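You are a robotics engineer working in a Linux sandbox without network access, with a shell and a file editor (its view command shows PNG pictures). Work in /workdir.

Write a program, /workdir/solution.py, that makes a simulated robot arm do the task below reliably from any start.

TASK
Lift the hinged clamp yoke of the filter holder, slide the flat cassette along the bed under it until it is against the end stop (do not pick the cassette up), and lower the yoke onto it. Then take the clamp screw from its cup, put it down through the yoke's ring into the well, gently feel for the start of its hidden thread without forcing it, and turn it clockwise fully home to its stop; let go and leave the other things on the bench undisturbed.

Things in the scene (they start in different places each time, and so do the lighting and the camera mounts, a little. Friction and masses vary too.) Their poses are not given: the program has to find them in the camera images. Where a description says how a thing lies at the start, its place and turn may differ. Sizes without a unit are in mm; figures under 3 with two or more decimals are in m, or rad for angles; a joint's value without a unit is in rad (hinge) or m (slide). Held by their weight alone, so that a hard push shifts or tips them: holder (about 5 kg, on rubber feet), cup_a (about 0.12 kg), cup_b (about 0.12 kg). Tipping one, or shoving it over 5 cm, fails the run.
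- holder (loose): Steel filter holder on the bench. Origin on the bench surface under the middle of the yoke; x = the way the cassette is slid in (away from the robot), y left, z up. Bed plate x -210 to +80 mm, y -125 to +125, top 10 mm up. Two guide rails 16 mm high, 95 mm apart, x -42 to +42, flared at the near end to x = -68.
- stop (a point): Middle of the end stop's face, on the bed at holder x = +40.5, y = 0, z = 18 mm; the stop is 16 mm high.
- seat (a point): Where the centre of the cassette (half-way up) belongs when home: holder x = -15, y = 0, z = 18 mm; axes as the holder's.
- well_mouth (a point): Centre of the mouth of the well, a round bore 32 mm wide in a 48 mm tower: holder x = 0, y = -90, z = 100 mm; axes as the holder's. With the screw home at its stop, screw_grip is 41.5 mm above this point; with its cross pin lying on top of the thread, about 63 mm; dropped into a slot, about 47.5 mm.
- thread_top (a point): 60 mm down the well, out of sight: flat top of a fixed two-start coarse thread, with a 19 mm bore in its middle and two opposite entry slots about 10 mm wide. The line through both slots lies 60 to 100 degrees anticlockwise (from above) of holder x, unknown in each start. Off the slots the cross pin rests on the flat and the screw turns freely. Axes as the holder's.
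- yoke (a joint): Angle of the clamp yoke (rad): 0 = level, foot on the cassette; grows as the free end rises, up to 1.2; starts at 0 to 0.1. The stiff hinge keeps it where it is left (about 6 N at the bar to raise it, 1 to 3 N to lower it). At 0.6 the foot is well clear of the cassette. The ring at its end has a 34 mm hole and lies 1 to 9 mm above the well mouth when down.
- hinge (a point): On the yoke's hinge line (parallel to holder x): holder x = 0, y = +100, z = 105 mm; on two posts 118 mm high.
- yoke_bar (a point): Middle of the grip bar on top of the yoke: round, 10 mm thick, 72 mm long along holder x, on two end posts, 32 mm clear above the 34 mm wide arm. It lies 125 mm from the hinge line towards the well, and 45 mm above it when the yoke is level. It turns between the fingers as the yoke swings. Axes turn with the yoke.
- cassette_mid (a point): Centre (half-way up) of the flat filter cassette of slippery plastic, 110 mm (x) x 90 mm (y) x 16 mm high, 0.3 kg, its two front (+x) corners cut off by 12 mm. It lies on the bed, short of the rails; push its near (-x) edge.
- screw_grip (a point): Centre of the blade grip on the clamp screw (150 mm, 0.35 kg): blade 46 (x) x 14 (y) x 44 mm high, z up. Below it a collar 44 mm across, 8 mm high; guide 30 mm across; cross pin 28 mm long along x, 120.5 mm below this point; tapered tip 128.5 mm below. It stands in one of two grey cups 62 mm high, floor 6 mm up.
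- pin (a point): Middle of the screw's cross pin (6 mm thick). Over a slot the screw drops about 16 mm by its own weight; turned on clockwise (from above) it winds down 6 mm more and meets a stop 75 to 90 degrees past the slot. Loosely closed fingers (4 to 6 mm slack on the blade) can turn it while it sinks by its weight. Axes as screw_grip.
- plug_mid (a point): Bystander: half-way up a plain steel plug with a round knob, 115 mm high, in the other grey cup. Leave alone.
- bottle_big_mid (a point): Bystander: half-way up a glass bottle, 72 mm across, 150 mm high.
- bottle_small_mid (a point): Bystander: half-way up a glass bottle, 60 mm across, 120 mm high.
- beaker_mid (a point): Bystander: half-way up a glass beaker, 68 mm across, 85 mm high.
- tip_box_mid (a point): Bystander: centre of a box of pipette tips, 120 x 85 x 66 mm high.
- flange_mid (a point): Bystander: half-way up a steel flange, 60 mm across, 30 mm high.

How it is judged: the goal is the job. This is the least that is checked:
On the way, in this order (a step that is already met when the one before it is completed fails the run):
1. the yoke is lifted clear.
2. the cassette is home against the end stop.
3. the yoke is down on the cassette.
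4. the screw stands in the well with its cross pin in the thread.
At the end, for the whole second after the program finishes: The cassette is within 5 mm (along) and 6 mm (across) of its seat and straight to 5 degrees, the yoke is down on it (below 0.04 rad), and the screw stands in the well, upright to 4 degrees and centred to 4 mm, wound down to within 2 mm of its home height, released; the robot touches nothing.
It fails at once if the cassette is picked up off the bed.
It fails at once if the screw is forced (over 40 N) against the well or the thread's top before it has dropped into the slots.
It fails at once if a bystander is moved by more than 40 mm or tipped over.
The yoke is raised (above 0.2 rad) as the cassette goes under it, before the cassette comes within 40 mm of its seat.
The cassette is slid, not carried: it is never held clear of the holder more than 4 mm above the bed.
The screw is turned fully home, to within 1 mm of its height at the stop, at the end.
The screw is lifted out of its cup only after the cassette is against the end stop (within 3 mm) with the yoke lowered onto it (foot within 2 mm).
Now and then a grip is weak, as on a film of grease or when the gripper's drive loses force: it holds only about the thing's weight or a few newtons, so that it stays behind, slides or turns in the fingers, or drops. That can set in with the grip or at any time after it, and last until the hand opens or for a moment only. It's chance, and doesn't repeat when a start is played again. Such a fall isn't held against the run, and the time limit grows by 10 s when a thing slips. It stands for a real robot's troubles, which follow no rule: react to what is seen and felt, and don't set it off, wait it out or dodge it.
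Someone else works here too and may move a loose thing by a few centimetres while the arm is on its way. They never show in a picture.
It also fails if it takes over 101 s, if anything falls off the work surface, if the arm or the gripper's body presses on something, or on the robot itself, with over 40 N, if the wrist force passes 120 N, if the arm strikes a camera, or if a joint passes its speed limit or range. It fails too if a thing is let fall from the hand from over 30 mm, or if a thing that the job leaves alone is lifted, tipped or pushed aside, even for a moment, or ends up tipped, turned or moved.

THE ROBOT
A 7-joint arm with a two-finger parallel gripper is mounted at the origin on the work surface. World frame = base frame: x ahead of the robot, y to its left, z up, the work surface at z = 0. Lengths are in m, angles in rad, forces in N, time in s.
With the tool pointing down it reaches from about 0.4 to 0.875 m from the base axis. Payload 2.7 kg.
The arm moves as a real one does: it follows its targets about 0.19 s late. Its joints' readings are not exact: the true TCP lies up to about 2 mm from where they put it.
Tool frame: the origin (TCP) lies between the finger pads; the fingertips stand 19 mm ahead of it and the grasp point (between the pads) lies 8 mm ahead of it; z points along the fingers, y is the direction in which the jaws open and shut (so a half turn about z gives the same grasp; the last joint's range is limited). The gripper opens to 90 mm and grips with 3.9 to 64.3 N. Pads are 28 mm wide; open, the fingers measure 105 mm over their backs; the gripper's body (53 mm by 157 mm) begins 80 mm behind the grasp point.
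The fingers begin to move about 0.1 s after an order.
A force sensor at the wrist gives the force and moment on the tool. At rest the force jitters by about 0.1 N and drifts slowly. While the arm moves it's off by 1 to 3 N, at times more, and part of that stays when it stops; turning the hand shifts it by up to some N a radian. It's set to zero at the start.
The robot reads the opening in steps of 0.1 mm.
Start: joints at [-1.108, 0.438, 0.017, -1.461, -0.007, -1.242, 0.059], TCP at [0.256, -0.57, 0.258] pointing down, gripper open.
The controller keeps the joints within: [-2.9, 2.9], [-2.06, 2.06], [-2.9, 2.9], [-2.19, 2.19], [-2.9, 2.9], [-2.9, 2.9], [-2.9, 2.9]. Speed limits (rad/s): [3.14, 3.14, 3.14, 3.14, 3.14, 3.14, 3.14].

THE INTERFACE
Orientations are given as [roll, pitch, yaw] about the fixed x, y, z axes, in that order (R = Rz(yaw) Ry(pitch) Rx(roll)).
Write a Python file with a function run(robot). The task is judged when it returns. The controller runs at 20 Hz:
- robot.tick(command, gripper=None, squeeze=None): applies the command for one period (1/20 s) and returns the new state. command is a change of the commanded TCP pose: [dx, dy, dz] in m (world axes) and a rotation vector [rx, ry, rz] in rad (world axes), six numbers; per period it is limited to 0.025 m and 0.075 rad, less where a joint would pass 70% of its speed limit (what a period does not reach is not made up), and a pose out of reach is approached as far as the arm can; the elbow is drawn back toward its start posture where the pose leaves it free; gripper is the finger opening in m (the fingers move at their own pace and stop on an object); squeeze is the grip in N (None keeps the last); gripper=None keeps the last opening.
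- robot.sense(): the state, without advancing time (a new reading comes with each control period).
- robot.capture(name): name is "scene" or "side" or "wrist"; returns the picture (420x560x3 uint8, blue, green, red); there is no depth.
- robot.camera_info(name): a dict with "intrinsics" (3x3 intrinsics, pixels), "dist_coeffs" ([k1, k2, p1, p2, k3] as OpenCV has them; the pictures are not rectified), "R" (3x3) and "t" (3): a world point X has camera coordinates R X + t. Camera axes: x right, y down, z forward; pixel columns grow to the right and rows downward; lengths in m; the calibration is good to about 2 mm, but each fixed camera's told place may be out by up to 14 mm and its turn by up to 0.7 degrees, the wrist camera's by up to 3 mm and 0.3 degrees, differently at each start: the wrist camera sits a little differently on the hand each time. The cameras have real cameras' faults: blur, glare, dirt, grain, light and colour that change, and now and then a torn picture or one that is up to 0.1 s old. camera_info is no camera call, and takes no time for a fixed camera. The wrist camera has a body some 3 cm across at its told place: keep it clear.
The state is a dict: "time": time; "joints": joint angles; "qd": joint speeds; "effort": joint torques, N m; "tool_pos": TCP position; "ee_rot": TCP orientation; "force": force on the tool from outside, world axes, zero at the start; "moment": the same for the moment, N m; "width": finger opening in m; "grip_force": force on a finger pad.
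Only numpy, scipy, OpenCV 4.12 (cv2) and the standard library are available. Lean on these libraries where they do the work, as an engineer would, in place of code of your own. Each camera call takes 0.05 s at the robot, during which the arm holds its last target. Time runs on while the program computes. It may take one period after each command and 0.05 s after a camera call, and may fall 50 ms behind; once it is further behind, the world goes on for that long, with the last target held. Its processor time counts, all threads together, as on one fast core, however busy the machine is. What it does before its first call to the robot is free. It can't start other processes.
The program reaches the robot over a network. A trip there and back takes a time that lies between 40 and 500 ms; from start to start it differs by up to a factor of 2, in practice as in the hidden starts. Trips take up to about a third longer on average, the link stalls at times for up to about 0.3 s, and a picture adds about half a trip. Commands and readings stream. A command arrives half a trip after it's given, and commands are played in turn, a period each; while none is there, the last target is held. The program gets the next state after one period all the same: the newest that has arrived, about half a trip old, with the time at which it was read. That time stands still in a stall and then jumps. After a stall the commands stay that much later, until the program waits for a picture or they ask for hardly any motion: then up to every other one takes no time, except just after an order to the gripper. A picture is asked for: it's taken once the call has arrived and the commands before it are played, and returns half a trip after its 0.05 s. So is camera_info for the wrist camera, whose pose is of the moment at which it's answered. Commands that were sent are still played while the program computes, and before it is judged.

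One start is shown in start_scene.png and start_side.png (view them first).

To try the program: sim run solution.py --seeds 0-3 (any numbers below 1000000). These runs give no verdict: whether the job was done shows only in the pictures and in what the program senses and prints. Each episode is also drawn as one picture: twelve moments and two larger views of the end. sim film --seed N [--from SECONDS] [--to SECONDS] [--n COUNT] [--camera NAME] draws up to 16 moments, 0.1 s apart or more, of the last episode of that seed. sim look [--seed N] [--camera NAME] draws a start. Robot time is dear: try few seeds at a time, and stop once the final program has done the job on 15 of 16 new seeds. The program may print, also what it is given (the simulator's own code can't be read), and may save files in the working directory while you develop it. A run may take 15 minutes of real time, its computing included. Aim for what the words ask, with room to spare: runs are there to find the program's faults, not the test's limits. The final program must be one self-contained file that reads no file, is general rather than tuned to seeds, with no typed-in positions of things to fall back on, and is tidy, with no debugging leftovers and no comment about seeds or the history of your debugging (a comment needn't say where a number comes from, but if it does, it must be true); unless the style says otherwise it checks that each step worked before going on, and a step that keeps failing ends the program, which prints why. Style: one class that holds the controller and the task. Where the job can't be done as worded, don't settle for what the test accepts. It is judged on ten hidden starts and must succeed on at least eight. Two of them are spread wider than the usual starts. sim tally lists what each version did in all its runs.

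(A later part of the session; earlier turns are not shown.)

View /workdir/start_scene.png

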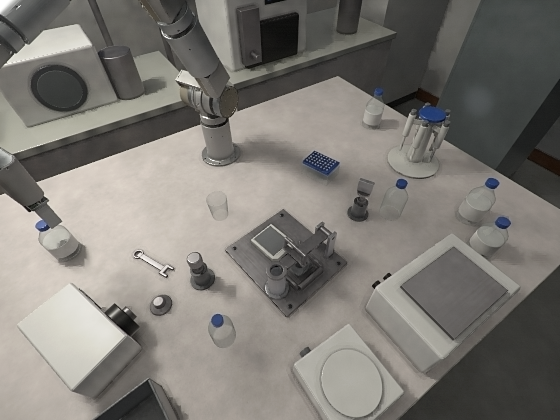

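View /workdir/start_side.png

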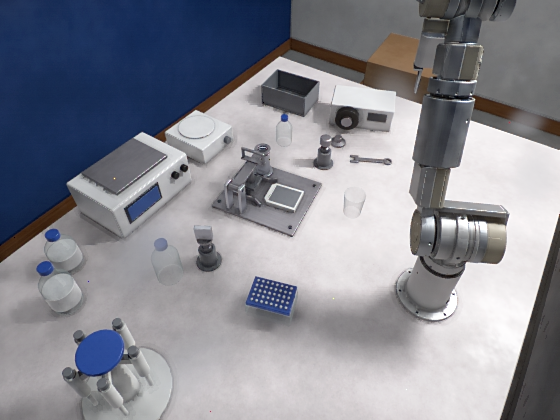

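```bash
cd /workdir && cat > solution.py <<'E'
"""Load a filter cassette into its holder and clamp it with the screw.

Things are found by fitting 3-D edge models to pictures from the wrist camera; contacts are made
under the wrist force sensor. Lengths are in m, except in the edge models, which are in mm.
"""
import os

os.environ.setdefault("OPENBLAS_NUM_THREADS", "1")  # idle threads would count as computing time

from functools import lru_cache
from itertools import product
from types import SimpleNamespace

import cv2
import numpy as np
from scipy.spatial.transform import Rotation

cv2.setNumThreads(1)

MM = 1e-3
PERIOD = 0.05
TRIES = 4

# Holder, cassette and screw.
HINGE = (0.0, 0.100, 0.105)
BAR = (0.0, -0.125, 0.045)      # in the yoke's frame
WELL = (0.0, -0.090, 0.100)
RING_TOP = 0.109
SEAT_X = -0.015
CASSETTE_HALF = 0.055
SCREW_TIP = 0.1285              # below the screw's grip point
GRIP_IN_CUP = 0.1345
GRIP_ON_THREAD = 0.063          # above the well's mouth
GRIP_IN_SLOT = 0.0475
GRIP_HOME = 0.0415
BLADE = 0.014

# Arm.
FINGERTIP = 0.019
WRIST_TO_TIP = 0.332
WRIST_MIN_RADIUS = 0.432        # the elbow is near its limit here, with the fingers on the bed
YAW_RANGE = 2.80                # either side of the arm's direction

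# Choices.
YOKE_OPEN = 1.0
TRAVEL_Z = 0.33
BAR_OPENING = 0.036


def pose(x=0.0, y=0.0, z=0.0, roll=0.0, pitch=0.0, yaw=0.0):
    """4x4 transform from a position and fixed-axis angles."""
    T = np.eye(4)
    T[:3, :3] = Rotation.from_euler("xyz", [roll, pitch, yaw]).as_matrix()
    T[:3, 3] = x, y, z
    return T


def tool_pose(q):
    """The tool's transform for q = x, y, z, tilt about world x and y, yaw; no tilt is straight down."""
    return pose(*q[:5]) @ pose(roll=np.pi, yaw=q[5])


def apply(T, points):
    return np.asarray(points) @ T[:3, :3].T + T[:3, 3]


def wrap(angle, period=2 * np.pi):
    return (angle + period / 2) % period - period / 2


def span(half, step):
    return np.arange(-round(half / step), round(half / step) + 1) * step


def grid(*axes):
    return np.stack(np.meshgrid(*axes, indexing="ij"), -1).reshape(-1, len(axes)).astype(float)


# ---------------------------------------------------------------- edge models (mm)

def prism(outline, low, high, axis="z", rounded=False, weight=1.0, caps=(0, 1), hole=False, step=4.0):
    """Edge samples and bounding planes of a convex anticlockwise outline drawn out along an axis.

    A sample is a row of: point, tangent, the normals of its two faces, weight, and whether it shows
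    only as a silhouette. A hole has just its upper rim and hides nothing; weight 0 only hides.
    """
    corners = np.asarray(outline, float)
    sides = np.roll(corners, -1, 0) - corners
    lengths = np.linalg.norm(sides, axis=1)
    along = np.c_[sides / lengths[:, None], np.zeros(len(sides))]
    up = np.array([0.0, 0.0, 1.0])
    out = np.cross(along, up)
    rows = []

    def edge(start, tangent, length, face_a, face_b, silhouette):
        n = max(1, round(length / step))
        points = start + np.outer((np.arange(n) + 0.5) / n * length, tangent)
        rows.append(np.c_[points * MM, np.tile([*tangent, *face_a, *face_b, weight, silhouette], (n, 1))])

    for i, corner in enumerate(corners):
        for cap in (1,) if hole else caps:
            edge(np.r_[corner, (low, high)[cap]], along[i], lengths[i], out[i], (-up, up)[cap], False)
        if not hole:
            edge(np.r_[corner, low], up, high - low, out[i], out[i - 1], rounded)
    order = {"z": [0, 1, 2], "x": [2, 0, 1]}[axis]
    edges = np.vstack(rows)
    edges[:, :12] = edges[:, :12].reshape(-1, 4, 3)[:, :, order].reshape(-1, 12)
    offsets = np.r_[np.sum(out[:, :2] * corners, 1), high, -low] * MM
    planes = np.c_[np.vstack([out, up, -up])[:, order], offsets]
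    return SimpleNamespace(edges=edges[edges[:, 12] > 0], solids=[] if hole else [planes])


def rectangle(x0, x1, y0, y1):
    return [(x0, y0), (x1, y0), (x1, y1), (x0, y1)]


def mirrored(outline, side):
    """The outline with its first coordinate times side (1 or -1), still anticlockwise."""
    return [(side * a, b) for a, b in outline][::side]


def box(x0, x1, y0, y1, z0, z1, **options):
    return prism(rectangle(x0, x1, y0, y1), z0, z1, **options)


def cylinder(a, b, radius, low, high, **options):
    angles = np.linspace(0, 2 * np.pi, 24 if radius > 12 else 12, endpoint=False)
    return prism((a, b) + 1.005 * radius * np.c_[np.cos(angles), np.sin(angles)], low, high, rounded=True, **options)


def union(*parts):
    return SimpleNamespace(edges=np.vstack([p.edges for p in parts]), solids=[s for p in parts for s in p.solids])


TOP = dict(caps=(1,))
BED = union(box(-210, 80, -125, 125, 0, 10, **TOP),
            *[cylinder(x, y, 6, 10, 12, **TOP) for x in (-190.5, 65.3) for y in (-100.3, 100.3)])
BASE = union(BED,
             box(20, 28, 86, 114, 10, 118, **TOP), box(-28, -20, 86, 114, 10, 118, **TOP),
             cylinder(0, -90, 24, 16, 100), cylinder(0, -90, 34, 10, 16, **TOP), cylinder(0, -90, 16, 40, 100, hole=True),
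             box(-42, 42, 47.5, 53.5, 10, 26, **TOP), box(-42, 42, -53.5, -47.5, 10, 26, **TOP),
             prism([(-69, 62), (-42, 47.5), (-40, 52.5), (-67, 67)], 10, 26, **TOP),
             prism([(-67, -67), (-40, -52.5), (-42, -47.5), (-69, -62)], 10, 26, **TOP),
             box(40.5, 50.5, -45, 45, 10, 26, **TOP))
YOKE = union(box(-17, 17, -166, -8, -4, 4.5), cylinder(0, 0, 10, -18, 18, axis="x", caps=()),
             cylinder(0, -190, 27, -4, 4, weight=2), cylinder(0, -190, 17, -4, 4, hole=True, weight=2),
             cylinder(-125, 45, 5, -38, 38, axis="x", caps=()), box(-42, 42, -133.3, -116.7, 4, 9.5),
             cylinder(36, -125, 4.5, 10, 42, caps=()), cylinder(-36, -125, 4.5, 10, 42, caps=()),
             box(-25, 25, -130, -70, -79, -71), cylinder(0, -100, 10, -71, -4, caps=()))
CASSETTE = union(prism([(-55, -45), (43, -45), (55, -33), (55, 33), (43, 45), (-55, 45)], 10, 26, **TOP),
                 box(-51, 39, -37, 37, 10, 26.3, hole=True, weight=1.5))
CUP = union(cylinder(0, 0, 36, 0, 3.5, **TOP, weight=1.5), cylinder(0, 0, 24, 3.5, 62, **TOP),
            cylinder(0, 0, 17, 6, 62, hole=True))
PLUG = union(cylinder(0, 0, 19.7, 93, 117), cylinder(0, 0, 15, 6, 80, caps=()))
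SCREW = union(box(-23, 23, -7, 7, -22, 22, step=2.5), cylinder(0, 0, 22, -30, -22),
              cylinder(0, 0, 8, -58, -30, caps=()), cylinder(0, 0, 15, -88, -58),
              cylinder(0, 0, 8, -122, -88, caps=()), cylinder(0, -120.5, 3, -14, 14, axis="x", step=2))


@lru_cache(64)
def gripper(opening_mm, weight=0.0):
    """Fingers and body in the tool's frame, as the wrist camera sees them."""
    half, parts = opening_mm / 2, []
    for side in (1, -1):
        finger = [(half + 2.7, 18.7), (half + 2.7, -60), (half + 11.9, -60), (half + 7, 18.7)]
        parts += [prism(mirrored(finger, side), -10.2, 13.9, axis="x", step=2, weight=weight),
                  prism(mirrored(rectangle(half + 0.1, half + 2.7, -32.4, 16.1), side), -11.2, 13.7,
                        axis="x", step=2, weight=weight),
                  prism(mirrored(rectangle(half + 3, half + 30, -85, -66), side), -18, 18, axis="x", weight=0)]
    return union(*parts, box(-26.5, 26.5, -30, 30, -140, -84.5, step=2, weight=weight, **TOP),
                 box(-26.4, 26.4, -78, 78, -140, -84.6, weight=0))


# ---------------------------------------------------------------- matching models to a picture
# A scene is a function from a parameter vector to a list of (model, world pose).

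def make_view(picture, intrinsics, distortion):
    """A rectified picture's gradient of log brightness, in units of its noise floor."""
    grey = cv2.GaussianBlur(cv2.cvtColor(picture, cv2.COLOR_BGR2GRAY).astype(np.float32), (0, 0), 0.6)
    maps = cv2.initUndistortRectifyMap(intrinsics, distortion, None, intrinsics, grey.shape[::-1], cv2.CV_32FC1)
    grey = cv2.remap(grey, *maps, cv2.INTER_CUBIC, borderMode=cv2.BORDER_REPLICATE)
    grey = np.log(np.maximum(grey, 0) + 0.4 * np.median(grey[::3, ::3]) + 1)
    gradient = np.dstack([cv2.Scharr(grey, cv2.CV_32F, *d, scale=1 / 32) for d in ((1, 0), (0, 1))])
    gradient /= 0.012 + 2 * np.median(np.abs(gradient[::3, ::3]))
    return SimpleNamespace(K=intrinsics, gradient=gradient, maps={}, from_world=np.eye(4), hand=[])


def project(view, points):
    return points[:, :2] / np.maximum(points[:, 2:], 0.01) * np.diag(view.K)[:2] + view.K[:2, 2]


def visible_edges(view, placed):
    """For each (model, pose in the camera's frame): the edge samples that the camera can see."""
    solids = [(s[:, :3] @ T[:3, :3].T, s[:, 3], T[:3, 3]) for model, T in placed + view.hand for s in model.solids]
    normals = np.vstack([n for n, _, _ in solids]).astype(np.float32)
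    offsets = np.concatenate([d + n @ t - 0.4 * MM for n, d, t in solids]).astype(np.float32)
    starts = np.cumsum([0] + [len(d) for _, d, _ in solids[:-1]])
    seen = []
    for model, T in placed:
        edges = model.edges
        to_eye = -T[:3, :3].T @ T[:3, 3] - edges[:, :3]
        front_a, front_b = (np.sum(to_eye * edges[:, k:k + 3], 1) > 0 for k in (6, 9))
        edges = edges[np.where(edges[:, 13] > 0, front_a != front_b, front_a | front_b)]
        points = apply(T, edges[:, :3])
        uv = project(view, points)
        inside = np.all((uv > 5) & (uv < np.array(view.gradient.shape[1::-1]) - 6), 1)
        slope = points[inside].astype(np.float32) @ normals.T + 1e-12
        crossing = offsets / slope
        enter = np.maximum.reduceat(np.where(slope < 0, crossing, 0), starts, axis=1)
        leave = np.minimum.reduceat(np.where(slope > 0, crossing, 1), starts, axis=1)
        seen.append(edges[inside][~np.any(enter < leave, 1)])
    return seen


def sample_edges(view, scene, x):
    """The visible samples that the parameters move: where they lie, and their motion per parameter."""
    def in_camera(x):
        return [(model, view.from_world @ T) for model, T in scene(x)]

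    def positions(placed, along=0.0):
        return np.vstack([apply(T, e[:, :3] + along * e[:, 3:6]) for (_, T), e in zip(placed, seen)])

    placed = in_camera(x)
    seen = visible_edges(view, placed)
    points = positions(placed)
    motion = np.stack([positions(in_camera(x + d)) - points for d in 1e-6 * np.eye(len(x))], 2) * 1e6
    uv = project(view, points)
    tangent = project(view, positions(placed, MM)) - uv
    length = np.linalg.norm(tangent, axis=1) + 1e-9
    keep = np.abs(motion).max((1, 2), initial=0) > 1e-6
    return SimpleNamespace(points=points[keep], motion=motion[keep], uv=uv[keep], parts=len(placed),
                           tangent=(tangent / length[:, None])[keep],
                           weight=(np.vstack(seen)[:, 12] * np.minimum(length, 1))[keep],
                           part=np.repeat(np.arange(len(seen)), [len(e) for e in seen])[keep])


def edge_maps(view, slack):
    """For 8 directions of an edge: how much more of one there is within slack pixels than round about."""
    if slack not in view.maps:
        gx, gy = cv2.split(view.gradient)
        across = [np.abs(gy * np.float32(np.cos(a)) - gx * np.float32(np.sin(a))) for a in np.arange(8) * np.pi / 8]
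        maps = np.zeros((8, *gx.shape), np.float32)
        for k in range(8):
            strength = np.maximum(across[k] - 1.5 * across[k - 4], 0)
            strength = cv2.dilate(strength / (strength + 1), np.ones((2 * slack - 1,) * 2, np.uint8))
            maps[k, 2:-2, 2:-2] = (cv2.blur(strength, (3, 3)) - 0.6 * cv2.blur(strength, (21, 21)))[2:-2, 2:-2]
        view.maps[slack] = maps
    return view.maps[slack]


def scan(view, scene, anchors, steps, slack=2, most=200):
    """Try every anchor plus step as the scene's parameters; returns them all with their scores."""
    maps = edge_maps(view, slack)
    _, rows, columns = maps.shape
    anchors = np.asarray(anchors, float)
    scores = np.zeros((len(anchors), len(steps)))
    for score, anchor in zip(scores, anchors):
        s = sample_edges(view, scene, anchor)
        pick = slice(None, None, len(s.uv) // most + 1)
        affine = view.K @ np.dstack([s.motion[pick], s.points[pick]])
        u, v, w = np.swapaxes(affine, 0, 1).astype(np.float32) @ np.c_[steps, np.ones(len(steps))].T.astype(np.float32)
        direction = np.rint(np.arctan2(*s.tangent[pick].T[::-1]) * 8 / np.pi).astype(np.int32) % 8
        index = (direction[:, None] * rows + np.clip(v / w + 0.5, 0, rows - 1).astype(np.int32)) * columns
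        index += np.clip(u / w + 0.5, 0, columns - 1).astype(np.int32)
        score[:] = s.weight[pick].astype(np.float32) @ maps.take(index) / (s.weight[pick].sum() + 8)
    return (anchors[:, None] + steps).reshape(-1, anchors.shape[1]), scores.ravel()


def best(view, scene, anchors, steps, **options):
    tried, scores = scan(view, scene, anchors, steps, **options)
    return tried[np.argmax(scores)]


def nearest_edges(view, samples, reach):
    """Along each sample's normal: the offset in pixels of the likeliest edge, and its strength (0..1)."""
    tangent = samples.tangent
    normal = tangent[:, ::-1] * (1, -1)
    offsets = span(reach + 0.5, 0.5)
    line = samples.uv[:, None] + offsets[:, None] * normal[:, None]
    gradient = sum(cv2.remap(view.gradient, (line + s * tangent[:, None]).astype(np.float32), None, cv2.INTER_LINEAR)
                   for s in (-1.5, 0, 1.5)) / 3
    across, aside = (np.abs(np.einsum("nkc,nc->nk", gradient, d)) for d in (normal, tangent))
    left, mid, right, offsets = across[:, :-2], across[:, 1:-1], across[:, 2:], offsets[1:-1]
    clean = np.maximum(mid - aside[:, 1:-1], 0)
    strength = np.where((mid >= left) & (mid > right), clean / (clean + 1), 0)
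    at = np.arange(len(normal)), np.argmax(strength * np.exp(-0.7 * (offsets / reach) ** 2), 1)
    peak = 0.5 * (left[at] - right[at]) / np.minimum(left[at] - 2 * mid[at] + right[at], -1e-6)
    return normal, offsets[at[1]] + 0.5 * np.clip(peak, -0.5, 0.5), strength[at]


def refine(view, scene, start, spread, reaches=(4, 2.5, 1.5, 1.5)):
    """Pull the scene's edges onto the picture's; spread is each parameter's prior deviation.

    Returns the parameters and the support (0..1) that the picture gives each of the scene's models.
    """
    x, spread = np.array(start, float), np.asarray(spread, float)
    for reach in reaches:
        s = sample_edges(view, scene, x)
        if not len(s.uv):
            return x, np.zeros(s.parts)
        normal, offset, strength = nearest_edges(view, s, reach)
        flow = (s.motion[:, :2] - (s.points[:, :2] / s.points[:, 2:])[:, :, None] * s.motion[:, 2:])
        J = np.einsum("nc,ncp->np", normal * np.diag(view.K)[:2] / s.points[:, 2:], flow) * spread
        step = np.zeros(len(x))
        for _ in range(6):
            w = 0.3 * s.weight * strength / (1 + ((offset - J @ step) / (0.35 * reach)) ** 2)
            step = np.linalg.solve((J.T * w) @ J + np.eye(len(x)), (J.T * w) @ offset + (start - x) / spread)
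        x += step * spread
    agreement = s.weight * strength * np.exp(-0.5 * (offset - J @ step) ** 2)
    return x, np.bincount(s.part, agreement, s.parts) / (np.bincount(s.part, s.weight, s.parts) + 3)


def holder_frame(holder):
    return pose(*holder[:3], yaw=holder[3])


def yoke_frame(holder, angle):
    return holder_frame(holder) @ pose(*HINGE, roll=-angle)


def holder_scene(x):
    """x: holder x, y, z, yaw; yoke angle; cassette x, y, yaw on the holder."""
    frame = holder_frame(x)
    return [(BASE, frame), (YOKE, frame @ pose(*HINGE, roll=-x[4])), (CASSETTE, frame @ pose(x[5], x[6], yaw=x[7]))]


def varying(scene, x, free):
    """The scene with all parameters but the free ones held at x."""
    def reduced(values):
        full = np.array(x, float)
        full[free] = values
        return scene(full)
    return reduced


def screw_scene(x):
    """x: cup x, y, z; blade yaw; the screw's lean about world x and y, with its tip on the cup's floor."""
    return [(CUP, pose(*x[:3])),
            (SCREW, pose(x[0], x[1], x[2] + GRIP_IN_CUP - SCREW_TIP, x[4], x[5]) @ pose(z=SCREW_TIP, yaw=x[3]))]


def plug_scene(x):
    return [(CUP, pose(*x[:3])), (PLUG, pose(*x[:5]))]


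def identify_cup(view, place):
    """Fit a screw and a plug in a cup at this place; returns the screw's fit and how sure it is."""
    anchors = grid([place[0]], [place[1]], [0], np.arange(12) * np.pi / 12, [0], [0])
    start = best(view, screw_scene, anchors, grid(*[span(0.003, 0.0015)] * 2, [0], span(0.09, 0.09), [0], [0]), slack=1)
    x, (cup, screw) = refine(view, screw_scene, start, (0.005, 0.005, 0.001, 0.2, 0.012, 0.012))
    _, (plug_cup, plug) = refine(view, plug_scene, (*place[:2], 0, 0, 0), (0.005, 0.005, 0.001, 0.012, 0.012))
    return SimpleNamespace(x=x, cup=cup, screw=screw, plug=plug, merit=min(cup, 2 * screw) + screw - plug)


def find_cups(view, centres, half, count):
    """Search squares about the centres for cups; returns their fits, the likeliest screw first."""
    tried, scores = scan(view, lambda x: [(CUP, pose(*x))], centres, grid(*[span(half, 0.004)] * 2), most=90)
    found = []
    for _ in range(count):
        place = tried[np.argmax(scores)]
        scores[np.linalg.norm(tried - place, axis=1) < 0.05] = -1
        place, (support,) = refine(view, lambda x: [(CUP, pose(*x))], place, (0.01, 0.01), (3, 2))
        if support > 0.2:
            found.append(identify_cup(view, place))
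    return sorted(found, key=lambda f: -f.merit)


# ---------------------------------------------------------------- controller and task

class FilterClampTask:
    def __init__(self, robot):
        self.robot = robot
        self.state = robot.sense()
        self.q = self.measured(yaw_near=0.0)    # commanded pose, as tool_pose() takes it
        self.opening, self.squeeze = 0.09, 20.0
        self.forces = [np.zeros(6)]             # recent force and moment readings
        self.lens = None
        self.camera = None                      # the wrist camera in the tool's frame
        self.holder = None                      # parameters of holder_scene()
        self.cups = []
        self.screw_in_hand = None

    def say(self, text):
        print(f"{self.state['time']:6.1f} s  {text}")

    # ---- motion

    def measured(self, yaw_near=None):
        R = Rotation.from_euler("xyz", self.state["ee_rot"]) * Rotation.from_euler("x", np.pi)
        roll, pitch = np.arctan2(R.as_matrix()[1, 2] * -1, np.hypot(*R.as_matrix()[[0, 2], 2])), np.arctan2(*R.as_matrix()[[0, 2], 2])
        yaw = (Rotation.from_euler("xy", [roll, pitch]).inv() * R).as_rotvec()[2]
        near = self.q[5] if yaw_near is None else yaw_near
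        return np.r_[self.state["tool_pos"], roll, pitch, near + wrap(yaw - near)]

    def tick(self, q=None):
        q = self.q if q is None else np.array(q, float)
        turn = Rotation.from_matrix(tool_pose(q)[:3, :3] @ tool_pose(self.q)[:3, :3].T).as_rotvec()
        self.state = self.robot.tick([*(q - self.q)[:3], *turn], gripper=self.opening, squeeze=self.squeeze)
        self.q = q
        self.forces = self.forces[-9:] + [np.r_[self.state["force"], self.state["moment"]]]

    def wrench(self, periods=2):
        return np.mean(self.forces[-periods:], 0)

    def hold(self, seconds):
        for _ in range(round(seconds / PERIOD)):
            self.tick()

    def path(self, waypoints, speed, turn_rate=1.35, ramp=0.45):
        """One pose a period along straight legs from the commanded pose, with ends and corners smoothed."""
        points = np.vstack([self.q, *waypoints])
        legs = np.diff(points, axis=0)
        times = np.maximum(np.linalg.norm(legs[:, :3], axis=1) / speed, np.linalg.norm(legs[:, 3:], axis=1) / turn_rate)
        times = np.r_[0, np.cumsum(times + 1e-6)]
        window = np.hanning(round(ramp / PERIOD) + 2)[1:-1]
        clock = np.arange(2 - len(window), times[-1] / PERIOD + len(window)) * PERIOD
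        return np.column_stack([np.convolve(np.interp(clock, times, c), window / window.sum(), "valid") for c in points.T])

    def move(self, *waypoints, speed=0.35, guard=15.0, **options):
        """Follow the waypoints; on a force above guard, back off along the way and return False."""
        zero, done = self.wrench(4), [self.q]
        for q in self.path(waypoints, speed, **options):
            self.tick(q)
            done.append(q)
            if np.linalg.norm((self.wrench() - zero)[:3]) > guard:
                self.say(f"touched something: {np.round((self.wrench() - zero)[:3], 1)} N")
                for back in done[:-16:-2]:
                    self.tick(back)
                return False
        return True

    def travel(self, *waypoints, **options):
        if not self.move(*waypoints, guard=25.0, **options):
            raise RuntimeError("the way is blocked")

    def settle(self):
        """Wait until the readings show the arm at rest."""
        still = 0
        for n in range(40):
            time, before = self.state["time"], self.measured()
            self.tick()
            elapsed = self.state["time"] - time
            if elapsed > 0:
                rate = np.abs((self.measured() - before) * (1, 1, 1, 0.2, 0.2, 0.2)).max() / elapsed
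                still = still + 1 if rate < 0.008 else 0
            if still >= 2 and n >= 5:
                return

    def set_fingers(self, opening, squeeze=None):
        """Move the fingers and wait for them to stop; returns the opening reached."""
        self.opening, self.squeeze = opening, squeeze or self.squeeze
        start, still = self.state["width"], 0
        for n in range(50):
            time, before = self.state["time"], self.state["width"]
            self.tick()
            if self.state["time"] > time:
                still = still + 1 if abs(self.state["width"] - before) < 0.25 * MM else 0
            if still >= 2 and (n > 18 or abs(self.state["width"] - start) > MM):
                break
        return self.state["width"]

    def above(self, z):
        return np.r_[self.q[:2], z, self.q[3:]]

    def on_holder(self, point, yaw=0.0):
        """The hand pointing down at a point of the holder, turned by yaw from its x axis."""
        return np.r_[apply(holder_frame(self.holder), point), 0, 0, self.holder[3] + yaw]

    # ---- seeing

    def look(self, settle=True):
        """A wrist picture with the arm at rest and free; also re-bases the commanded pose."""
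        if settle:
            self.settle()
        view = make_view(self.robot.capture("wrist"), *self.lens)
        self.state = self.robot.sense()
        view.tool = tool_pose(self.measured())
        view.from_world = np.linalg.inv(view.tool @ self.camera)
        view.hand = [(gripper(2 * round(self.state["width"] / MM / 2)), np.linalg.inv(self.camera))]
        self.q = self.measured()
        return view

    def calibrate_camera(self):
        """Correct the wrist camera's told place by where it sees the fingers."""
        info = self.robot.camera_info("wrist")
        self.lens = np.asarray(info["intrinsics"], float), np.asarray(info["dist_coeffs"], float)
        told = np.vstack([np.c_[info["R"], info["t"]], (0, 0, 0, 1)]) @ tool_pose(self.q)
        fingers = gripper(round(self.state["width"] / MM, 1), 1.0)

        def scene(x):
            return [(fingers, pose(*x) @ told)]

        fits = []
        for _ in range(2 * TRIES):
            view = make_view(self.robot.capture("wrist"), *self.lens)
            start = best(view, scene, [np.zeros(6)], grid(*[span(0.005, 0.0005)] * 2, span(0.003, 0.001), [0], [0], [0]), slack=1)
            x, (support,) = refine(view, scene, start, (0.003,) * 3 + (0.002,) * 3, (2.5, 2, 1.5))
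            self.say(f"camera {np.round(x * 1000, 1)} {support:.2f}")
            for earlier in fits:
                if support > 0.25 and np.linalg.norm((earlier - x)[:3]) < MM:
                    self.camera = np.linalg.inv(scene((earlier + x) / 2)[0][1])
                    return
            fits.append(x)
        raise RuntimeError("the wrist camera does not show the fingers")

    def search_cups(self, view):
        """Add the cups seen in the reachable part of the bench, off the holder, to the candidates."""
        centres = grid(np.arange(0.15, 0.9, 0.12), span(0.72, 0.12))
        radius = np.linalg.norm(centres, axis=1)
        spots = np.c_[centres, np.zeros(len(centres))]
        uv = project(view, apply(view.from_world, spots))
        local = apply(np.linalg.inv(holder_frame(self.holder)), spots)
        keep = ((radius > 0.3) & (radius < 0.92) & np.all((uv > 0) & (uv < (560, 330)), 1)
                & (np.abs(local[:, :2] - (-0.065, 0)) > (0.1, 0.08)).any(1))
        self.cups = sorted(self.cups + find_cups(view, centres[keep], 0.06, 4), key=lambda f: -f.merit)
        for f in self.cups:
            self.say(f"cup {np.round(f.x, 3)} {f.cup:.2f} {f.screw:.2f} {f.plug:.2f} merit {f.merit:.2f}")

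    def survey(self):
        """From high above the bench, find the holder and the cups."""
        self.opening = 0.0
        self.travel(self.above(TRAVEL_Z), (0.52, 0, 0.56, 0, 0, 0), speed=0.42)
        for _ in range(TRIES):
            view = self.look()
            middle = apply(np.linalg.inv(view.from_world), (0, -0.04, 0.75))

            def scene(x):
                return [(BED, pose(x[0], x[1], yaw=x[2]))]

            x = best(view, scene, grid([middle[0] + 0.065], [middle[1]], span(0.8, 0.05)),
                     grid(span(0.21, 0.007), span(0.3, 0.007), [0]), slack=3, most=120)
            x, (support,) = refine(view, scene, x, (0.02, 0.02, 0.1), (5, 4, 2.5, 1.5))
            self.say(f"bed {np.round(x, 3)} {support:.2f}")
            if support > 0.25:
                self.holder = np.array([x[0], x[1], 0, x[2], 0.05, -0.13, 0, 0])
                self.search_cups(view)
                return
        raise RuntimeError("the holder is not to be seen")

    def fit_holder(self, view, yoke=None, cassette=False):
        """Update the holder from a picture, searching in case it was moved. Returns the supports."""
        spread = (0.01, 0.01, 0.001, 0.03, 0.03, 0.004, 0.004, 0.04)

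        def fit(x):
            x = x.copy()
            if yoke is not None:
                x[4:5] = best(view, varying(holder_scene, x, [4]), grid(yoke), grid(span(0.05, 0.01)), slack=1)
            if cassette:
                x[5:] = best(view, lambda c: [(CASSETTE, holder_frame(x) @ pose(c[0], c[1], yaw=c[2]))],
                             grid([x[5]], [0], span(0.4, 0.1)), grid(span(0.06, 0.003), span(0.045, 0.003), span(0.033, 0.033)), most=100)
            return refine(view, holder_scene, x, spread)

        x, support = fit(self.holder)
        moved = self.holder.copy()
        moved[[0, 1, 3]] = best(view, lambda p: [(BED, pose(p[0], p[1], yaw=p[2]))],
                                grid([x[0]], [x[1]], x[3] + span(0.24, 0.03)), grid(*[span(0.064, 0.004)] * 2, [0]), slack=3, most=120)
        if np.abs((moved - x)[:4] * (1, 1, 0, 0.15)).max() > 0.005:
            moved[:4], _ = refine(view, lambda p: holder_scene(np.r_[p, x[4:]])[:1], moved[:4], spread[:4], (6, 4, 2))
            other, other_support = fit(moved)
            if other_support[:2].sum() > support[:2].sum():
                x, support = other, other_support
        self.say(f"holder {np.round(x, 4)} {np.round(support, 2)}")
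        return x, support

    def see_holder(self, **search):
        for attempt in range(TRIES):
            view = self.look(settle=attempt == 0)
            x, support = self.fit_holder(view, **search)
            if min(support[:3 if search.get("cassette") else 2]) > 0.2:
                self.holder = x
                return view
        raise RuntimeError("lost sight of the holder")

    # ---- yoke

    def at_bar(self, angle, height=0.0):
        bar = apply(pose(*HINGE, roll=-angle), BAR)
        return self.on_holder(bar + (0, 0, 0.003 + height))

    def view_pose(self, angle):
        """Over the yoke's bar and drawn back, so that the whole holder shows."""
        return self.on_holder((-0.05, apply(pose(*HINGE, roll=-angle), BAR)[1] / 2, 0.26 + 0.07 * angle))

    def grasp_bar(self):
        self.opening = BAR_OPENING
        angle = self.holder[4]
        if not (self.move(self.at_bar(angle, 0.05), self.at_bar(angle, 0.03), speed=0.2)):
            return False
        self.see_holder()
        angle = self.holder[4]
        if not self.move(self.at_bar(angle, 0.03), self.at_bar(angle), speed=0.07, guard=8.0, ramp=0.3):
            return False
        self.hold(0.15)
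        width = self.set_fingers(0.0, 25.0)
        self.say(f"bar {width:.4f} {np.round(self.wrench(), 2)}")
        return 0.007 < width < 0.014

    def swing_yoke(self, goal, zero):
        """Take the held bar round the hinge, yielding to radial force, until goal or the yoke is down."""
        start = self.holder[4]
        angle, give, rate = start, 0.0, 0.0
        sign = np.sign(goal - start)
        hinge = apply(holder_frame(self.holder), HINGE)
        while sign * (goal - angle) > 1e-3:
            top = 0.6 if goal > 0 else np.clip(3.0 * (angle - 0.03), 0.05, 0.6)
            rate = min(rate + 0.1, top, 0.08 + 2.0 * np.sqrt(abs(goal - angle)), abs(goal - angle) / PERIOD)
            angle += sign * rate * PERIOD
            q = self.at_bar(angle)
            radial = (q[:3] - hinge) / np.linalg.norm(q[:3] - hinge)
            force = (self.wrench() - zero)[:3]
            along = force @ radial
            give += 0.00004 * (along - np.clip(along, -3, 3))
            self.tick(q + np.r_[give * radial, 0, 0, 0])
            resistance = -sign * force @ np.cross(radial, holder_frame(self.holder)[:3, 0])
            if self.state["width"] < 0.006 or np.linalg.norm(force) > 30 or (goal < 0 and angle < 0.06 and resistance > 7):
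                break
        self.say(f"swung to {angle:.3f} give {give:.4f} force {np.round(force, 1)} width {self.state['width']:.4f}")

    def set_yoke(self, goal, done):
        """Swing the yoke to goal, and look, until done(angle)."""
        for _ in range(TRIES):
            zero = self.wrench(4)
            if self.grasp_bar():
                self.swing_yoke(goal, zero)
                self.hold(0.2 if goal > 0 else 0.0)
            self.set_fingers(BAR_OPENING)
            clear = self.view_pose(max(goal, self.holder[4] if self.q[2] > 0.2 else 0))
            self.travel(self.above(max(clear[2] - 0.02, self.q[2])), clear, speed=0.25)
            self.see_holder(yoke=np.arange(0, 1.25, 0.1))
            if done(self.holder[4]):
                return
            self.say(f"the yoke is at {self.holder[4]:.2f} rad; trying again")
        raise RuntimeError("the yoke will not go where it should")

    # ---- cassette

    def pushing(self, x, y, yaw):
        """The hand with the leading edge of its shut fingers at this place on the holder, just over the bed."""
        contact = apply(holder_frame(self.holder), (x, y, 0.021))
        heading = holder_frame(self.holder)[:3, 0]
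        lean = np.arcsin(max(0.0, WRIST_MIN_RADIUS + 0.014 - np.hypot(*contact[:2])) / WRIST_TO_TIP)
        q = np.r_[0, 0, 0, -lean * heading[1], lean * heading[0], self.holder[3] + yaw]
        q[:3] = contact - apply(tool_pose(q), (-0.014, 0, FINGERTIP - 0.006))
        return q

    def slide_cassette(self):
        for _ in range(TRIES):
            self.push_cassette()
            self.opening = BAR_OPENING
            self.travel(self.on_holder((-0.12, 0, 0.2), self.q[5] - self.holder[3]) * (1, 1, 1, 0, 0, 1) + np.r_[0, 0, 0, self.q[3:5], 0],
                        self.on_holder((-0.11, 0, TRAVEL_Z), 0.85 * (self.q[5] - self.holder[3])), self.view_pose(YOKE_OPEN))
            self.see_holder(cassette=True)
            x, y, yaw = self.holder[5:]
            if abs(x - SEAT_X) < 0.002 and abs(y) < 0.005 and abs(yaw) < 0.07:
                return
            self.say(f"the cassette is {(SEAT_X - x) / MM:.1f} mm short; trying again")
        raise RuntimeError("the cassette will not go home")

    def push_cassette(self):
        # The camera must face the robot to pass the yoke; the last joint stops short of a half turn.
        spot = self.on_holder((-0.14, 0, 0))
        skew = wrap(self.holder[3] - np.arctan2(spot[1], spot[0]))
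        side = -1 if skew > 0 else 1
        yaw = side * min(np.pi, YAW_RANGE + abs(skew))
        self.opening = 0.0
        self.travel(self.on_holder((-0.10, 0, TRAVEL_Z), 0.6 * yaw), self.on_holder((-0.11, 0, 0.30), yaw))
        self.see_holder(cassette=True)
        x, y, turn = self.holder[5:]
        edge_x, edge_y = x - CASSETTE_HALF * np.cos(turn), y - CASSETTE_HALF * np.sin(turn)
        behind = edge_x - 0.012
        start = self.pushing(behind, edge_y, yaw)
        self.travel(start + (0, 0, 0.16, 0, 0, 0), start + (0, 0, 0.035, 0, 0, 0))
        if not self.move(start, speed=0.07, guard=8.0, ramp=0.3):
            return
        self.hold(0.2)
        zero, heading = self.wrench(3), holder_frame(self.holder)[:3, 0]
        home, along, speed = SEAT_X - CASSETTE_HALF, behind, 0.0
        while along < home + 0.008:
            speed = min(speed + 0.01, np.clip(2.5 * (home - 0.004 - along), 0.007, 0.06))
            along += speed * PERIOD
            self.tick(self.pushing(along, np.interp(along, (edge_x, edge_x + 0.06), (edge_y, 0)), yaw))
            force = (self.wrench() - zero)[:3]
            if -force @ heading > (5.0 if along > home - 0.004 else 12.0) or np.linalg.norm(force) > 20:
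                break
        self.say(f"pushed to {along - home:.4f} force {np.round(force, 1)}")
        self.move(self.pushing(along - 0.02, 0, yaw), speed=0.1, guard=np.inf, ramp=0.2)

    # ---- screw

    def over_screw(self, x, height, back=0.0):
        """The hand in line with the blade, at a height over its place for the grasp."""
        grip = screw_scene(x)[1][1][:3, 3]
        middle = np.arctan2(grip[1], grip[0]) + 0.95
        yaw = middle + wrap(x[3] - middle, np.pi)
        if abs(wrap(yaw - self.q[5], np.pi)) < 0.3 and np.linalg.norm(self.q[:2] - grip[:2]) < 0.12:
            yaw = self.q[5] + wrap(yaw - self.q[5], np.pi)
        return np.r_[grip + (-back * np.cos(yaw), -back * np.sin(yaw), 0.002 + height), 0, 0, yaw]

    def see_screw(self, x, half):
        for attempt in range(2):
            found = find_cups(self.look(settle=attempt == 0), [x[:2]], half, 1)
            for f in found:
                self.say(f"cup {np.round(f.x, 4)} {f.cup:.2f} {f.screw:.2f} {f.plug:.2f} merit {f.merit:.2f}")
            if found and found[0].screw > max(0.25, found[0].plug):
                return found[0].x
        return None

    def find_screw(self):
        """Visit the candidate cups, and look further round the bench, until the screw shows close up."""
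        directions = [-0.75, 0.75]
        while True:
            while self.cups and self.cups[0].merit > 0.3:
                x = self.cups.pop(0).x
                self.travel(self.above(max(self.q[2], 0.27)), self.over_screw(x, 0.135, back=0.02))
                x = self.see_screw(x, 0.07)
                if x is not None:
                    return x
            if not directions:
                raise RuntimeError("the screw is not to be seen")
            direction = directions.pop()
            self.travel((0.52 * np.cos(direction), 0.52 * np.sin(direction), 0.45, 0, 0, direction))
            self.search_cups(self.look())

    def see_held_screw(self, view):
        """The screw's pose in the hand, or None if it is not there."""
        def scene(x):
            return [(SCREW, view.tool @ pose(*x) @ pose(roll=np.pi))]

        x = best(view, scene, grid([0], [0], [0.002, 0.016, 0.03], [0], span(0.16, 0.08), [0]),
                 grid(span(0.008, 0.001), [0], span(0.007, 0.001), [0], span(0.04, 0.01), [0]), slack=1)
        x, (support,) = refine(view, scene, x, (0.003, 0.0007, 0.003, 0.004, 0.03, 0.005), (2.5, 2, 1.5, 1.5))
        self.say(f"held {np.round(x, 4)} {support:.2f}")
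        return pose(*x) @ pose(roll=np.pi) if support > 0.2 else None

    def pick_screw(self):
        for _ in range(TRIES):
            self.opening = 0.05
            x = self.find_screw()
            self.travel(self.over_screw(x, 0.06), speed=0.25)
            x = self.see_screw(x, 0.06)
            if x is None:
                continue
            self.cups.insert(0, SimpleNamespace(x=x, merit=1.0))
            if self.move(self.over_screw(x, 0.055), self.over_screw(x, 0), speed=0.08, guard=6.0, ramp=0.3):
                self.hold(0.2)
                empty = self.wrench(3)
                width = self.set_fingers(0.0, 50.0)
                self.say(f"blade {width:.4f} {np.round(self.wrench() - empty, 2)} {self.state['grip_force']:.1f}")
                if abs(width - BLADE) < 0.003:
                    self.move(self.above(self.q[2] + 0.075), speed=0.12)
                    self.screw_in_hand = self.see_held_screw(self.look())
                    self.say(f"weight {np.round(self.wrench(3) - empty, 3)}")
                    if abs(self.state["width"] - BLADE) < 0.003 and self.screw_in_hand is not None:
                        return
            self.set_fingers(0.05)
        raise RuntimeError("cannot get hold of the screw")

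    def screw_at(self, grip_height, yaw):
        """The hand that holds the screw upright on the well's axis, its grip this high over the mouth."""
        T = holder_frame(self.holder) @ pose(*WELL) @ pose(z=grip_height, yaw=yaw) @ np.linalg.inv(self.screw_in_hand)
        turn, roll, pitch = Rotation.from_matrix(T[:3, :3] @ pose(roll=np.pi)[:3, :3]).as_euler("zxy")
        return np.r_[T[:3, 3], roll, pitch, self.holder[3] + yaw + wrap(turn - self.holder[3] - yaw)]

    def insert_screw(self):
        yaw = np.radians(118)
        hover = RING_TOP - WELL[2] + SCREW_TIP + 0.012
        self.travel(self.above(0.31), self.screw_at(0.21, yaw), self.screw_at(hover + 0.01, yaw), speed=0.3, ramp=0.6)
        for _ in range(TRIES):
            self.see_at_well()
            self.move(self.screw_at(hover, yaw), speed=0.05, ramp=0.3)
            self.see_at_well()
            self.move(self.screw_at(hover - 0.003, yaw), speed=0.03, ramp=0.2)
            zero, height, give = self.wrench(4), hover - 0.003, np.zeros(6)
            while height > GRIP_ON_THREAD + 0.002:
                height -= 0.025 * PERIOD
                force = (self.wrench() - zero)[:3]
                give[:2] += 0.00005 * (force[:2] - np.clip(force[:2], -1.5, 1.5))
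                self.tick(self.screw_at(height, yaw) + give)
                if force[2] > 5 or np.linalg.norm(force) > 15:
                    break
            self.say(f"down to {height:.4f} give {np.round(give[:2], 4)} force {np.round(force, 1)}")
            if height < GRIP_ON_THREAD + 0.006:
                return
            self.move(self.screw_at(hover + 0.005, yaw) + give, speed=0.08, guard=np.inf, ramp=0.15)
        raise RuntimeError("the screw will not go down the well")

    def see_at_well(self):
        view = self.look()
        self.screw_in_hand = self.see_held_screw(view)
        if self.screw_in_hand is None:
            raise RuntimeError("the screw has dropped")
        view.hand.append((SCREW, view.from_world @ view.tool @ self.screw_in_hand))
        x, support = self.fit_holder(view)
        if min(support[:2]) > 0.2:
            self.holder = x

    def see_screw_in_well(self):
        """The screw's grip height over the well's mouth, and its angle on the holder."""
        view = self.look()
        well = holder_frame(self.holder) @ pose(*WELL)

        def scene(x):
            return [(SCREW, well @ pose(*x[:3], yaw=x[3]))] + holder_scene(self.holder)[:2]

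        hand = self.q[5] - self.holder[3]
        x = best(view, scene, grid([0], [0], [0.045, 0.06], hand + span(0.2, 0.1)),
                 grid(*[span(0.001, 0.001)] * 2, span(0.008, 0.001), span(0.033, 0.033)), slack=1)
        x, support = refine(view, scene, x, (0.0007, 0.0007, 0.005, 0.1), (2.5, 2, 1.5))
        self.say(f"in well {np.round(x, 4)} {np.degrees(x[3]):.0f} {support[0]:.2f}")
        return x[2], x[3]

    def turn_screw(self, to, rate):
        """Turn the hand clockwise about the well; returns True if the screw met a stop."""
        zero, q = self.wrench(3), self.q.copy()
        while q[5] > self.holder[3] + to:
            q[5] -= rate * PERIOD
            self.tick(q)
            if (self.wrench() - zero)[5] > 0.25:
                self.say(f"stop at {np.degrees(q[5] - self.holder[3]):.0f}")
                return True
        return False

    def wind_screw(self):
        self.hold(0.2)
        self.set_fingers(BLADE + 0.005, 25.0)
        self.move(np.r_[self.q[:3], 0, 0, self.q[5]], speed=0.03, ramp=0.2)
        self.turn_screw(np.radians(40), 0.5)
        height, _ = self.see_screw_in_well()
        if height > GRIP_IN_SLOT + 0.005:
            raise RuntimeError("the pin has not dropped")
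        self.move(self.above(self.q[2] - 0.014), speed=0.05, guard=6.0, ramp=0.2)
        self.turn_screw(np.radians(-55), 0.4)
        self.move(self.q + (0, 0, 0, 0, 0, 0.2), turn_rate=0.6, ramp=0.2)
        self.see_screw_in_well()
        self.set_fingers(0.04)
        self.travel(self.above(self.q[2] + 0.07), speed=0.15)
        self.see_screw_in_well()

    def run(self):
        self.calibrate_camera()
        self.survey()
        self.opening = BAR_OPENING
        self.travel(self.view_pose(0.0), speed=0.4)
        self.see_holder(yoke=[0.05, 0.15], cassette=True)
        self.set_yoke(YOKE_OPEN, lambda angle: angle > YOKE_OPEN - 0.12)
        self.slide_cassette()
        self.set_yoke(-0.03, lambda angle: angle < 0.02)
        self.pick_screw()
        self.insert_screw()
        self.wind_screw()


def run(robot):
    task = FilterClampTask(robot)
    try:
        task.run()
    except RuntimeError as problem:
        task.say(f"stopped: {problem}")
E
cat > dev/tail.py <<'E'

# ---- development recorder
def run(robot):
    import pickle, time, traceback, glob
    np.set_printoptions(precision=4, suppress=True, linewidth=200)
    G = globals(); log = []; views = []; notes = []
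    mv, rf = G.setdefault('_mv', make_view), G.setdefault('_rf', refine)
    task = FilterClampTask(robot)
    def make(p, K, d):
        v = mv(p, K, d); v.rec = dict(picture=p, K=K, dist=d, fits=[], state=robot.sense(), camera=task.camera, holder=None if task.holder is None else task.holder.copy(), view=v); views.append(v.rec); return v
    def ref(view, scene, start, spread, *a):
        x, s = rf(view, scene, start, spread, *a)
        names = {id(G[k]): k for k in ('BED', 'BASE', 'YOKE', 'CASSETTE', 'CUP', 'PLUG', 'SCREW')}
        view.rec['fits'].append(([(names.get(id(m), 'HAND'), T) for m, T in scene(x)], x, s)); return x, s
    G['make_view'], G['refine'] = make, ref
    tk, sy = task.tick, task.say
    def tick(q=None):
        tk(q); log.append((task.q.copy(), task.opening, task.state))
    def say(t): notes.append((task.state['time'], t)); sy(t)
    task.tick, task.say = tick, say
    G['DEV'](task) if 'DEV' in G else None
    try:
        task.run()
    except RuntimeError as e:
        task.say(f'stopped: {e}')
    except Exception:
        print(traceback.format_exc())
    finally:
        for r in views:
            v = r.pop('view'); r['from_world'] = v.from_world; r['tool'] = getattr(v, 'tool', None)
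        n = len(glob.glob('/workdir/dev/d/r*.pkl'))
        while True:
            try: f = open(f'/workdir/dev/d/r{n:03d}.pkl', 'xb'); break
            except FileExistsError: n += 1
        pickle.dump(dict(log=log, views=views, notes=notes), f); f.close(); print('record', n, 'cpu', round(time.process_time(), 1))
E
cat > dev/go.sh <<'E'
#!/bin/bash
cd /workdir; cat solution.py dev/tail.py $2 > dev/rec.py; sim run dev/rec.py --seeds $1
E
chmod +x dev/go.sh
cat > dev/rv.py <<'E'
import sys,pickle; sys.path.insert(0,'/workdir')
import solution as S
from solution import *
np.set_printoptions(precision=4,suppress=True,linewidth=200)
def load(n): return pickle.load(open(f'/workdir/dev/d/r{n:03d}.pkl','rb'))
def mk(r):
    v=make_view(r['picture'],r['K'],r['dist']); v.from_world=r['from_world']; v.tool=r['tool']; v.rec=r
    if r['camera'] is not None: v.hand=[(gripper(2*round(r['state']['width']*500)),np.linalg.inv(r['camera']))]
    return v
def draw(v,placed,f=2,crop=None,text=''):
    r=v.rec; im=cv2.resize(cv2.undistort(r['picture'],r['K'],r['dist']),None,fx=f,fy=f,interpolation=cv2.INTER_CUBIC)
    cols=[(0,0,255),(0,200,0),(255,0,0),(255,0,255),(0,160,255),(255,255,0),(0,255,255)]*5
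    placed=[(m,v.from_world@T) for m,T in placed]
    if placed:
      for k,((m,T),e) in enumerate(zip(placed,visible_edges(v,placed))):
        for p in project(v,apply(T,e[:,:3])): cv2.circle(im,tuple(int(round(c*16)) for c in (p+.5)*f-.5),16 if f>2 else 10,cols[k],-1,cv2.LINE_AA,4)
    if crop is not None: im=im[int(crop[2]*f):int(crop[3]*f),int(crop[0]*f):int(crop[1]*f)].copy()
    cv2.putText(im,text,(4,16),0,.55,(0,255,255),2); return im
def sheet(ims,n,path='/workdir/pics/a.png'):
    ims=list(ims); h=max(i.shape[0] for i in ims); w=max(i.shape[1] for i in ims)
    ims=[cv2.copyMakeBorder(i,0,h-i.shape[0],0,w-i.shape[1],cv2.BORDER_CONSTANT) for i in ims]
    ims+=[ims[0]*0]*(-len(ims)%n)
    cv2.imwrite(path,np.vstack([np.hstack(ims[i:i+n]) for i in range(0,len(ims),n)]))
def fitted(r):
    out={}
    for pl,x,s in r['fits']:
        for (n,T),q in zip(pl,s):
            if n in('HAND','PLUG'):continue
            key=(n,)+(tuple(np.round(T[:2,3]/.1)) if n in('CUP','SCREW') else ())
            if key not in out or q>out[key][1]: out[key]=(T,q)
    if ('BASE',) in out: out.pop(('BED',),None)
    return [(getattr(S,k[0]),T) for k,(T,q) in out.items()]
def trace(R,t0,t1,every=1):
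    for q,o,s in R['log'][::every]:
        if t0<=s['time']<=t1: print(f"{s['time']:.2f} cmd",(q[:3]*1000).round(1),f"{np.degrees(q[5]):.1f} err",((s['tool_pos']-q[:3])*1000).round(1),'F',s['force'].round(1),'M',s['moment'].round(2),f"w {s['width']*1000:.1f} g {s['grip_force']:.1f} q4 {s['joints'][3]:.2f} q7 {s['joints'][6]:.2f}")
if __name__=='__main__':
    R=load(int(sys.argv[1]))
    if len(sys.argv)>2 and sys.argv[2]=='t': trace(R,float(sys.argv[3]),float(sys.argv[4]),int(sys.argv[5]) if len(sys.argv)>5 else 1)
    else:
        idx=[int(a) for a in sys.argv[2:]] or range(2,len(R['views']))
        f=1 if len(idx)>9 else 1.5 if len(idx)>4 else 2
        sheet([draw(mk(R['views'][i]),fitted(R['views'][i]),f,(40,520,0,350),f"{i} t={R['views'][i]['state']['time']:.1f}") for i in idx],4 if f==1 else 3 if f==1.5 else 2)
E
dev/go.sh 0
```

```text
seed 0: ran (74.75 s, 1.66 s of it while the program computed)
  peaks (forces smoothed over 0.04 s; joint_speed as a share of its limit): {'wrist_N': 14.82, 'joint_speed': 0.45}
  printed:
       0.0 s  camera [ 2.4  3.   0.6  0.3 -1.3 -0.8] 0.66
       0.0 s  camera [ 2.4  2.9  0.6  0.2 -1.3 -0.9] 0.66
       3.5 s  bed [ 0.548 -0.039 -0.172] 0.61
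       3.5 s  cup [ 0.367  0.216  0.     2.331 -0.003 -0.001] 0.69 0.46 0.21 merit 0.93
       3.5 s  cup [ 0.535 -0.136 -0.     2.854  0.001  0.001] 0.37 0.30 0.38 merit 0.30
       3.5 s  cup [ 0.641  0.35  -0.     2.532 -0.    -0.001] 0.27 0.08 0.04 merit 0.20
       3.5 s  cup [ 0.47  -0.374  0.     1.784 -0.    -0.001] 0.65 0.22 0.53 merit 0.14
       5.9 s  holder [ 0.5503 -0.0394  0.0003 -0.1735  0.0794 -0.1302  0.0037  0.0847] [0.59 0.59 0.8 ]
       7.8 s  holder [ 0.5508 -0.038   0.0014 -0.1729  0.0792 -0.1302  0.0038  0.0873] [0.53 0.6  0.72]
       9.4 s  bar 0.0094 [-0.64 -4.97  2.14 -1.01  0.03  0.03]
      11.1 s  swung to 1.000 give 0.0058 force [  0.6 -11.6   6.7] width 0.0095
      13.7 s  holder [ 0.5509 -0.0395  0.0011 -0.177   0.9324 -0.1304  0.0029  0.0883] [0.58 0.57 0.77]
      17.2 s  holder [ 0.5515 -0.0404  0.0004 -0.1742  0.9458 -0.1308  0.0032  0.0886] [0.62 0.45 0.87]
      23.6 s  pushed to 0.0031 force [-5.6  1.4  3.1]
      28.4 s  holder [ 0.5512 -0.0393  0.0003 -0.1748  0.9337 -0.1502  0.0456 -0.0868] [0.62 0.56 0.31]
      28.4 s  the cassette is 135.2 mm short; trying again
      32.0 s  holder [ 0.5516 -0.04   -0.0002 -0.1719  0.9456 -0.1575 -0.0265 -0.0039] [0.62 0.44 0.33]
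      39.0 s  pushed to 0.0038 force [-5.6  1.6  3.4]
      43.4 s  holder [ 0.5511 -0.0389 -0.0004 -0.1765  0.9296 -0.1507  0.0378 -0.0627] [0.62 0.56 0.34]
      43.4 s  the cassette is 135.7 mm short; trying again
      46.9 s  holder [ 0.5516 -0.0401 -0.0006 -0.1714  0.9469 -0.1576 -0.0288 -0.0054] [0.63 0.43 0.32]
      53.8 s  pushed to 0.0034 force [-5.3  1.   2.9]
      58.3 s  holder [ 0.5512 -0.0399 -0.0005 -0.1755  0.9324 -0.1509  0.0378 -0.0431] [0.62 0.55 0.34]
      58.3 s  the cassette is 135.9 mm short; trying again
      61.7 s  holder [ 0.5515 -0.0402 -0.0006 -0.1718  0.9476 -0.1576 -0.0265 -0.0035] [0.63 0.43 0.33]
      68.7 s  pushed to 0.0038 force [-5.4  0.8  3.4]
      73.2 s  holder [ 0.5511 -0.0396 -0.0005 -0.175   0.9315 -0.1368  0.0451  0.1581] [0.64 0.54 0.29]
      73.2 s  the cassette is 121.8 mm short; trying again
      73.2 s  stopped: the cassette will not go home
    record 0 cpu 4.5
seed 0 drawn, picture: /workdir/pics/film_3_0.png
1 run
```

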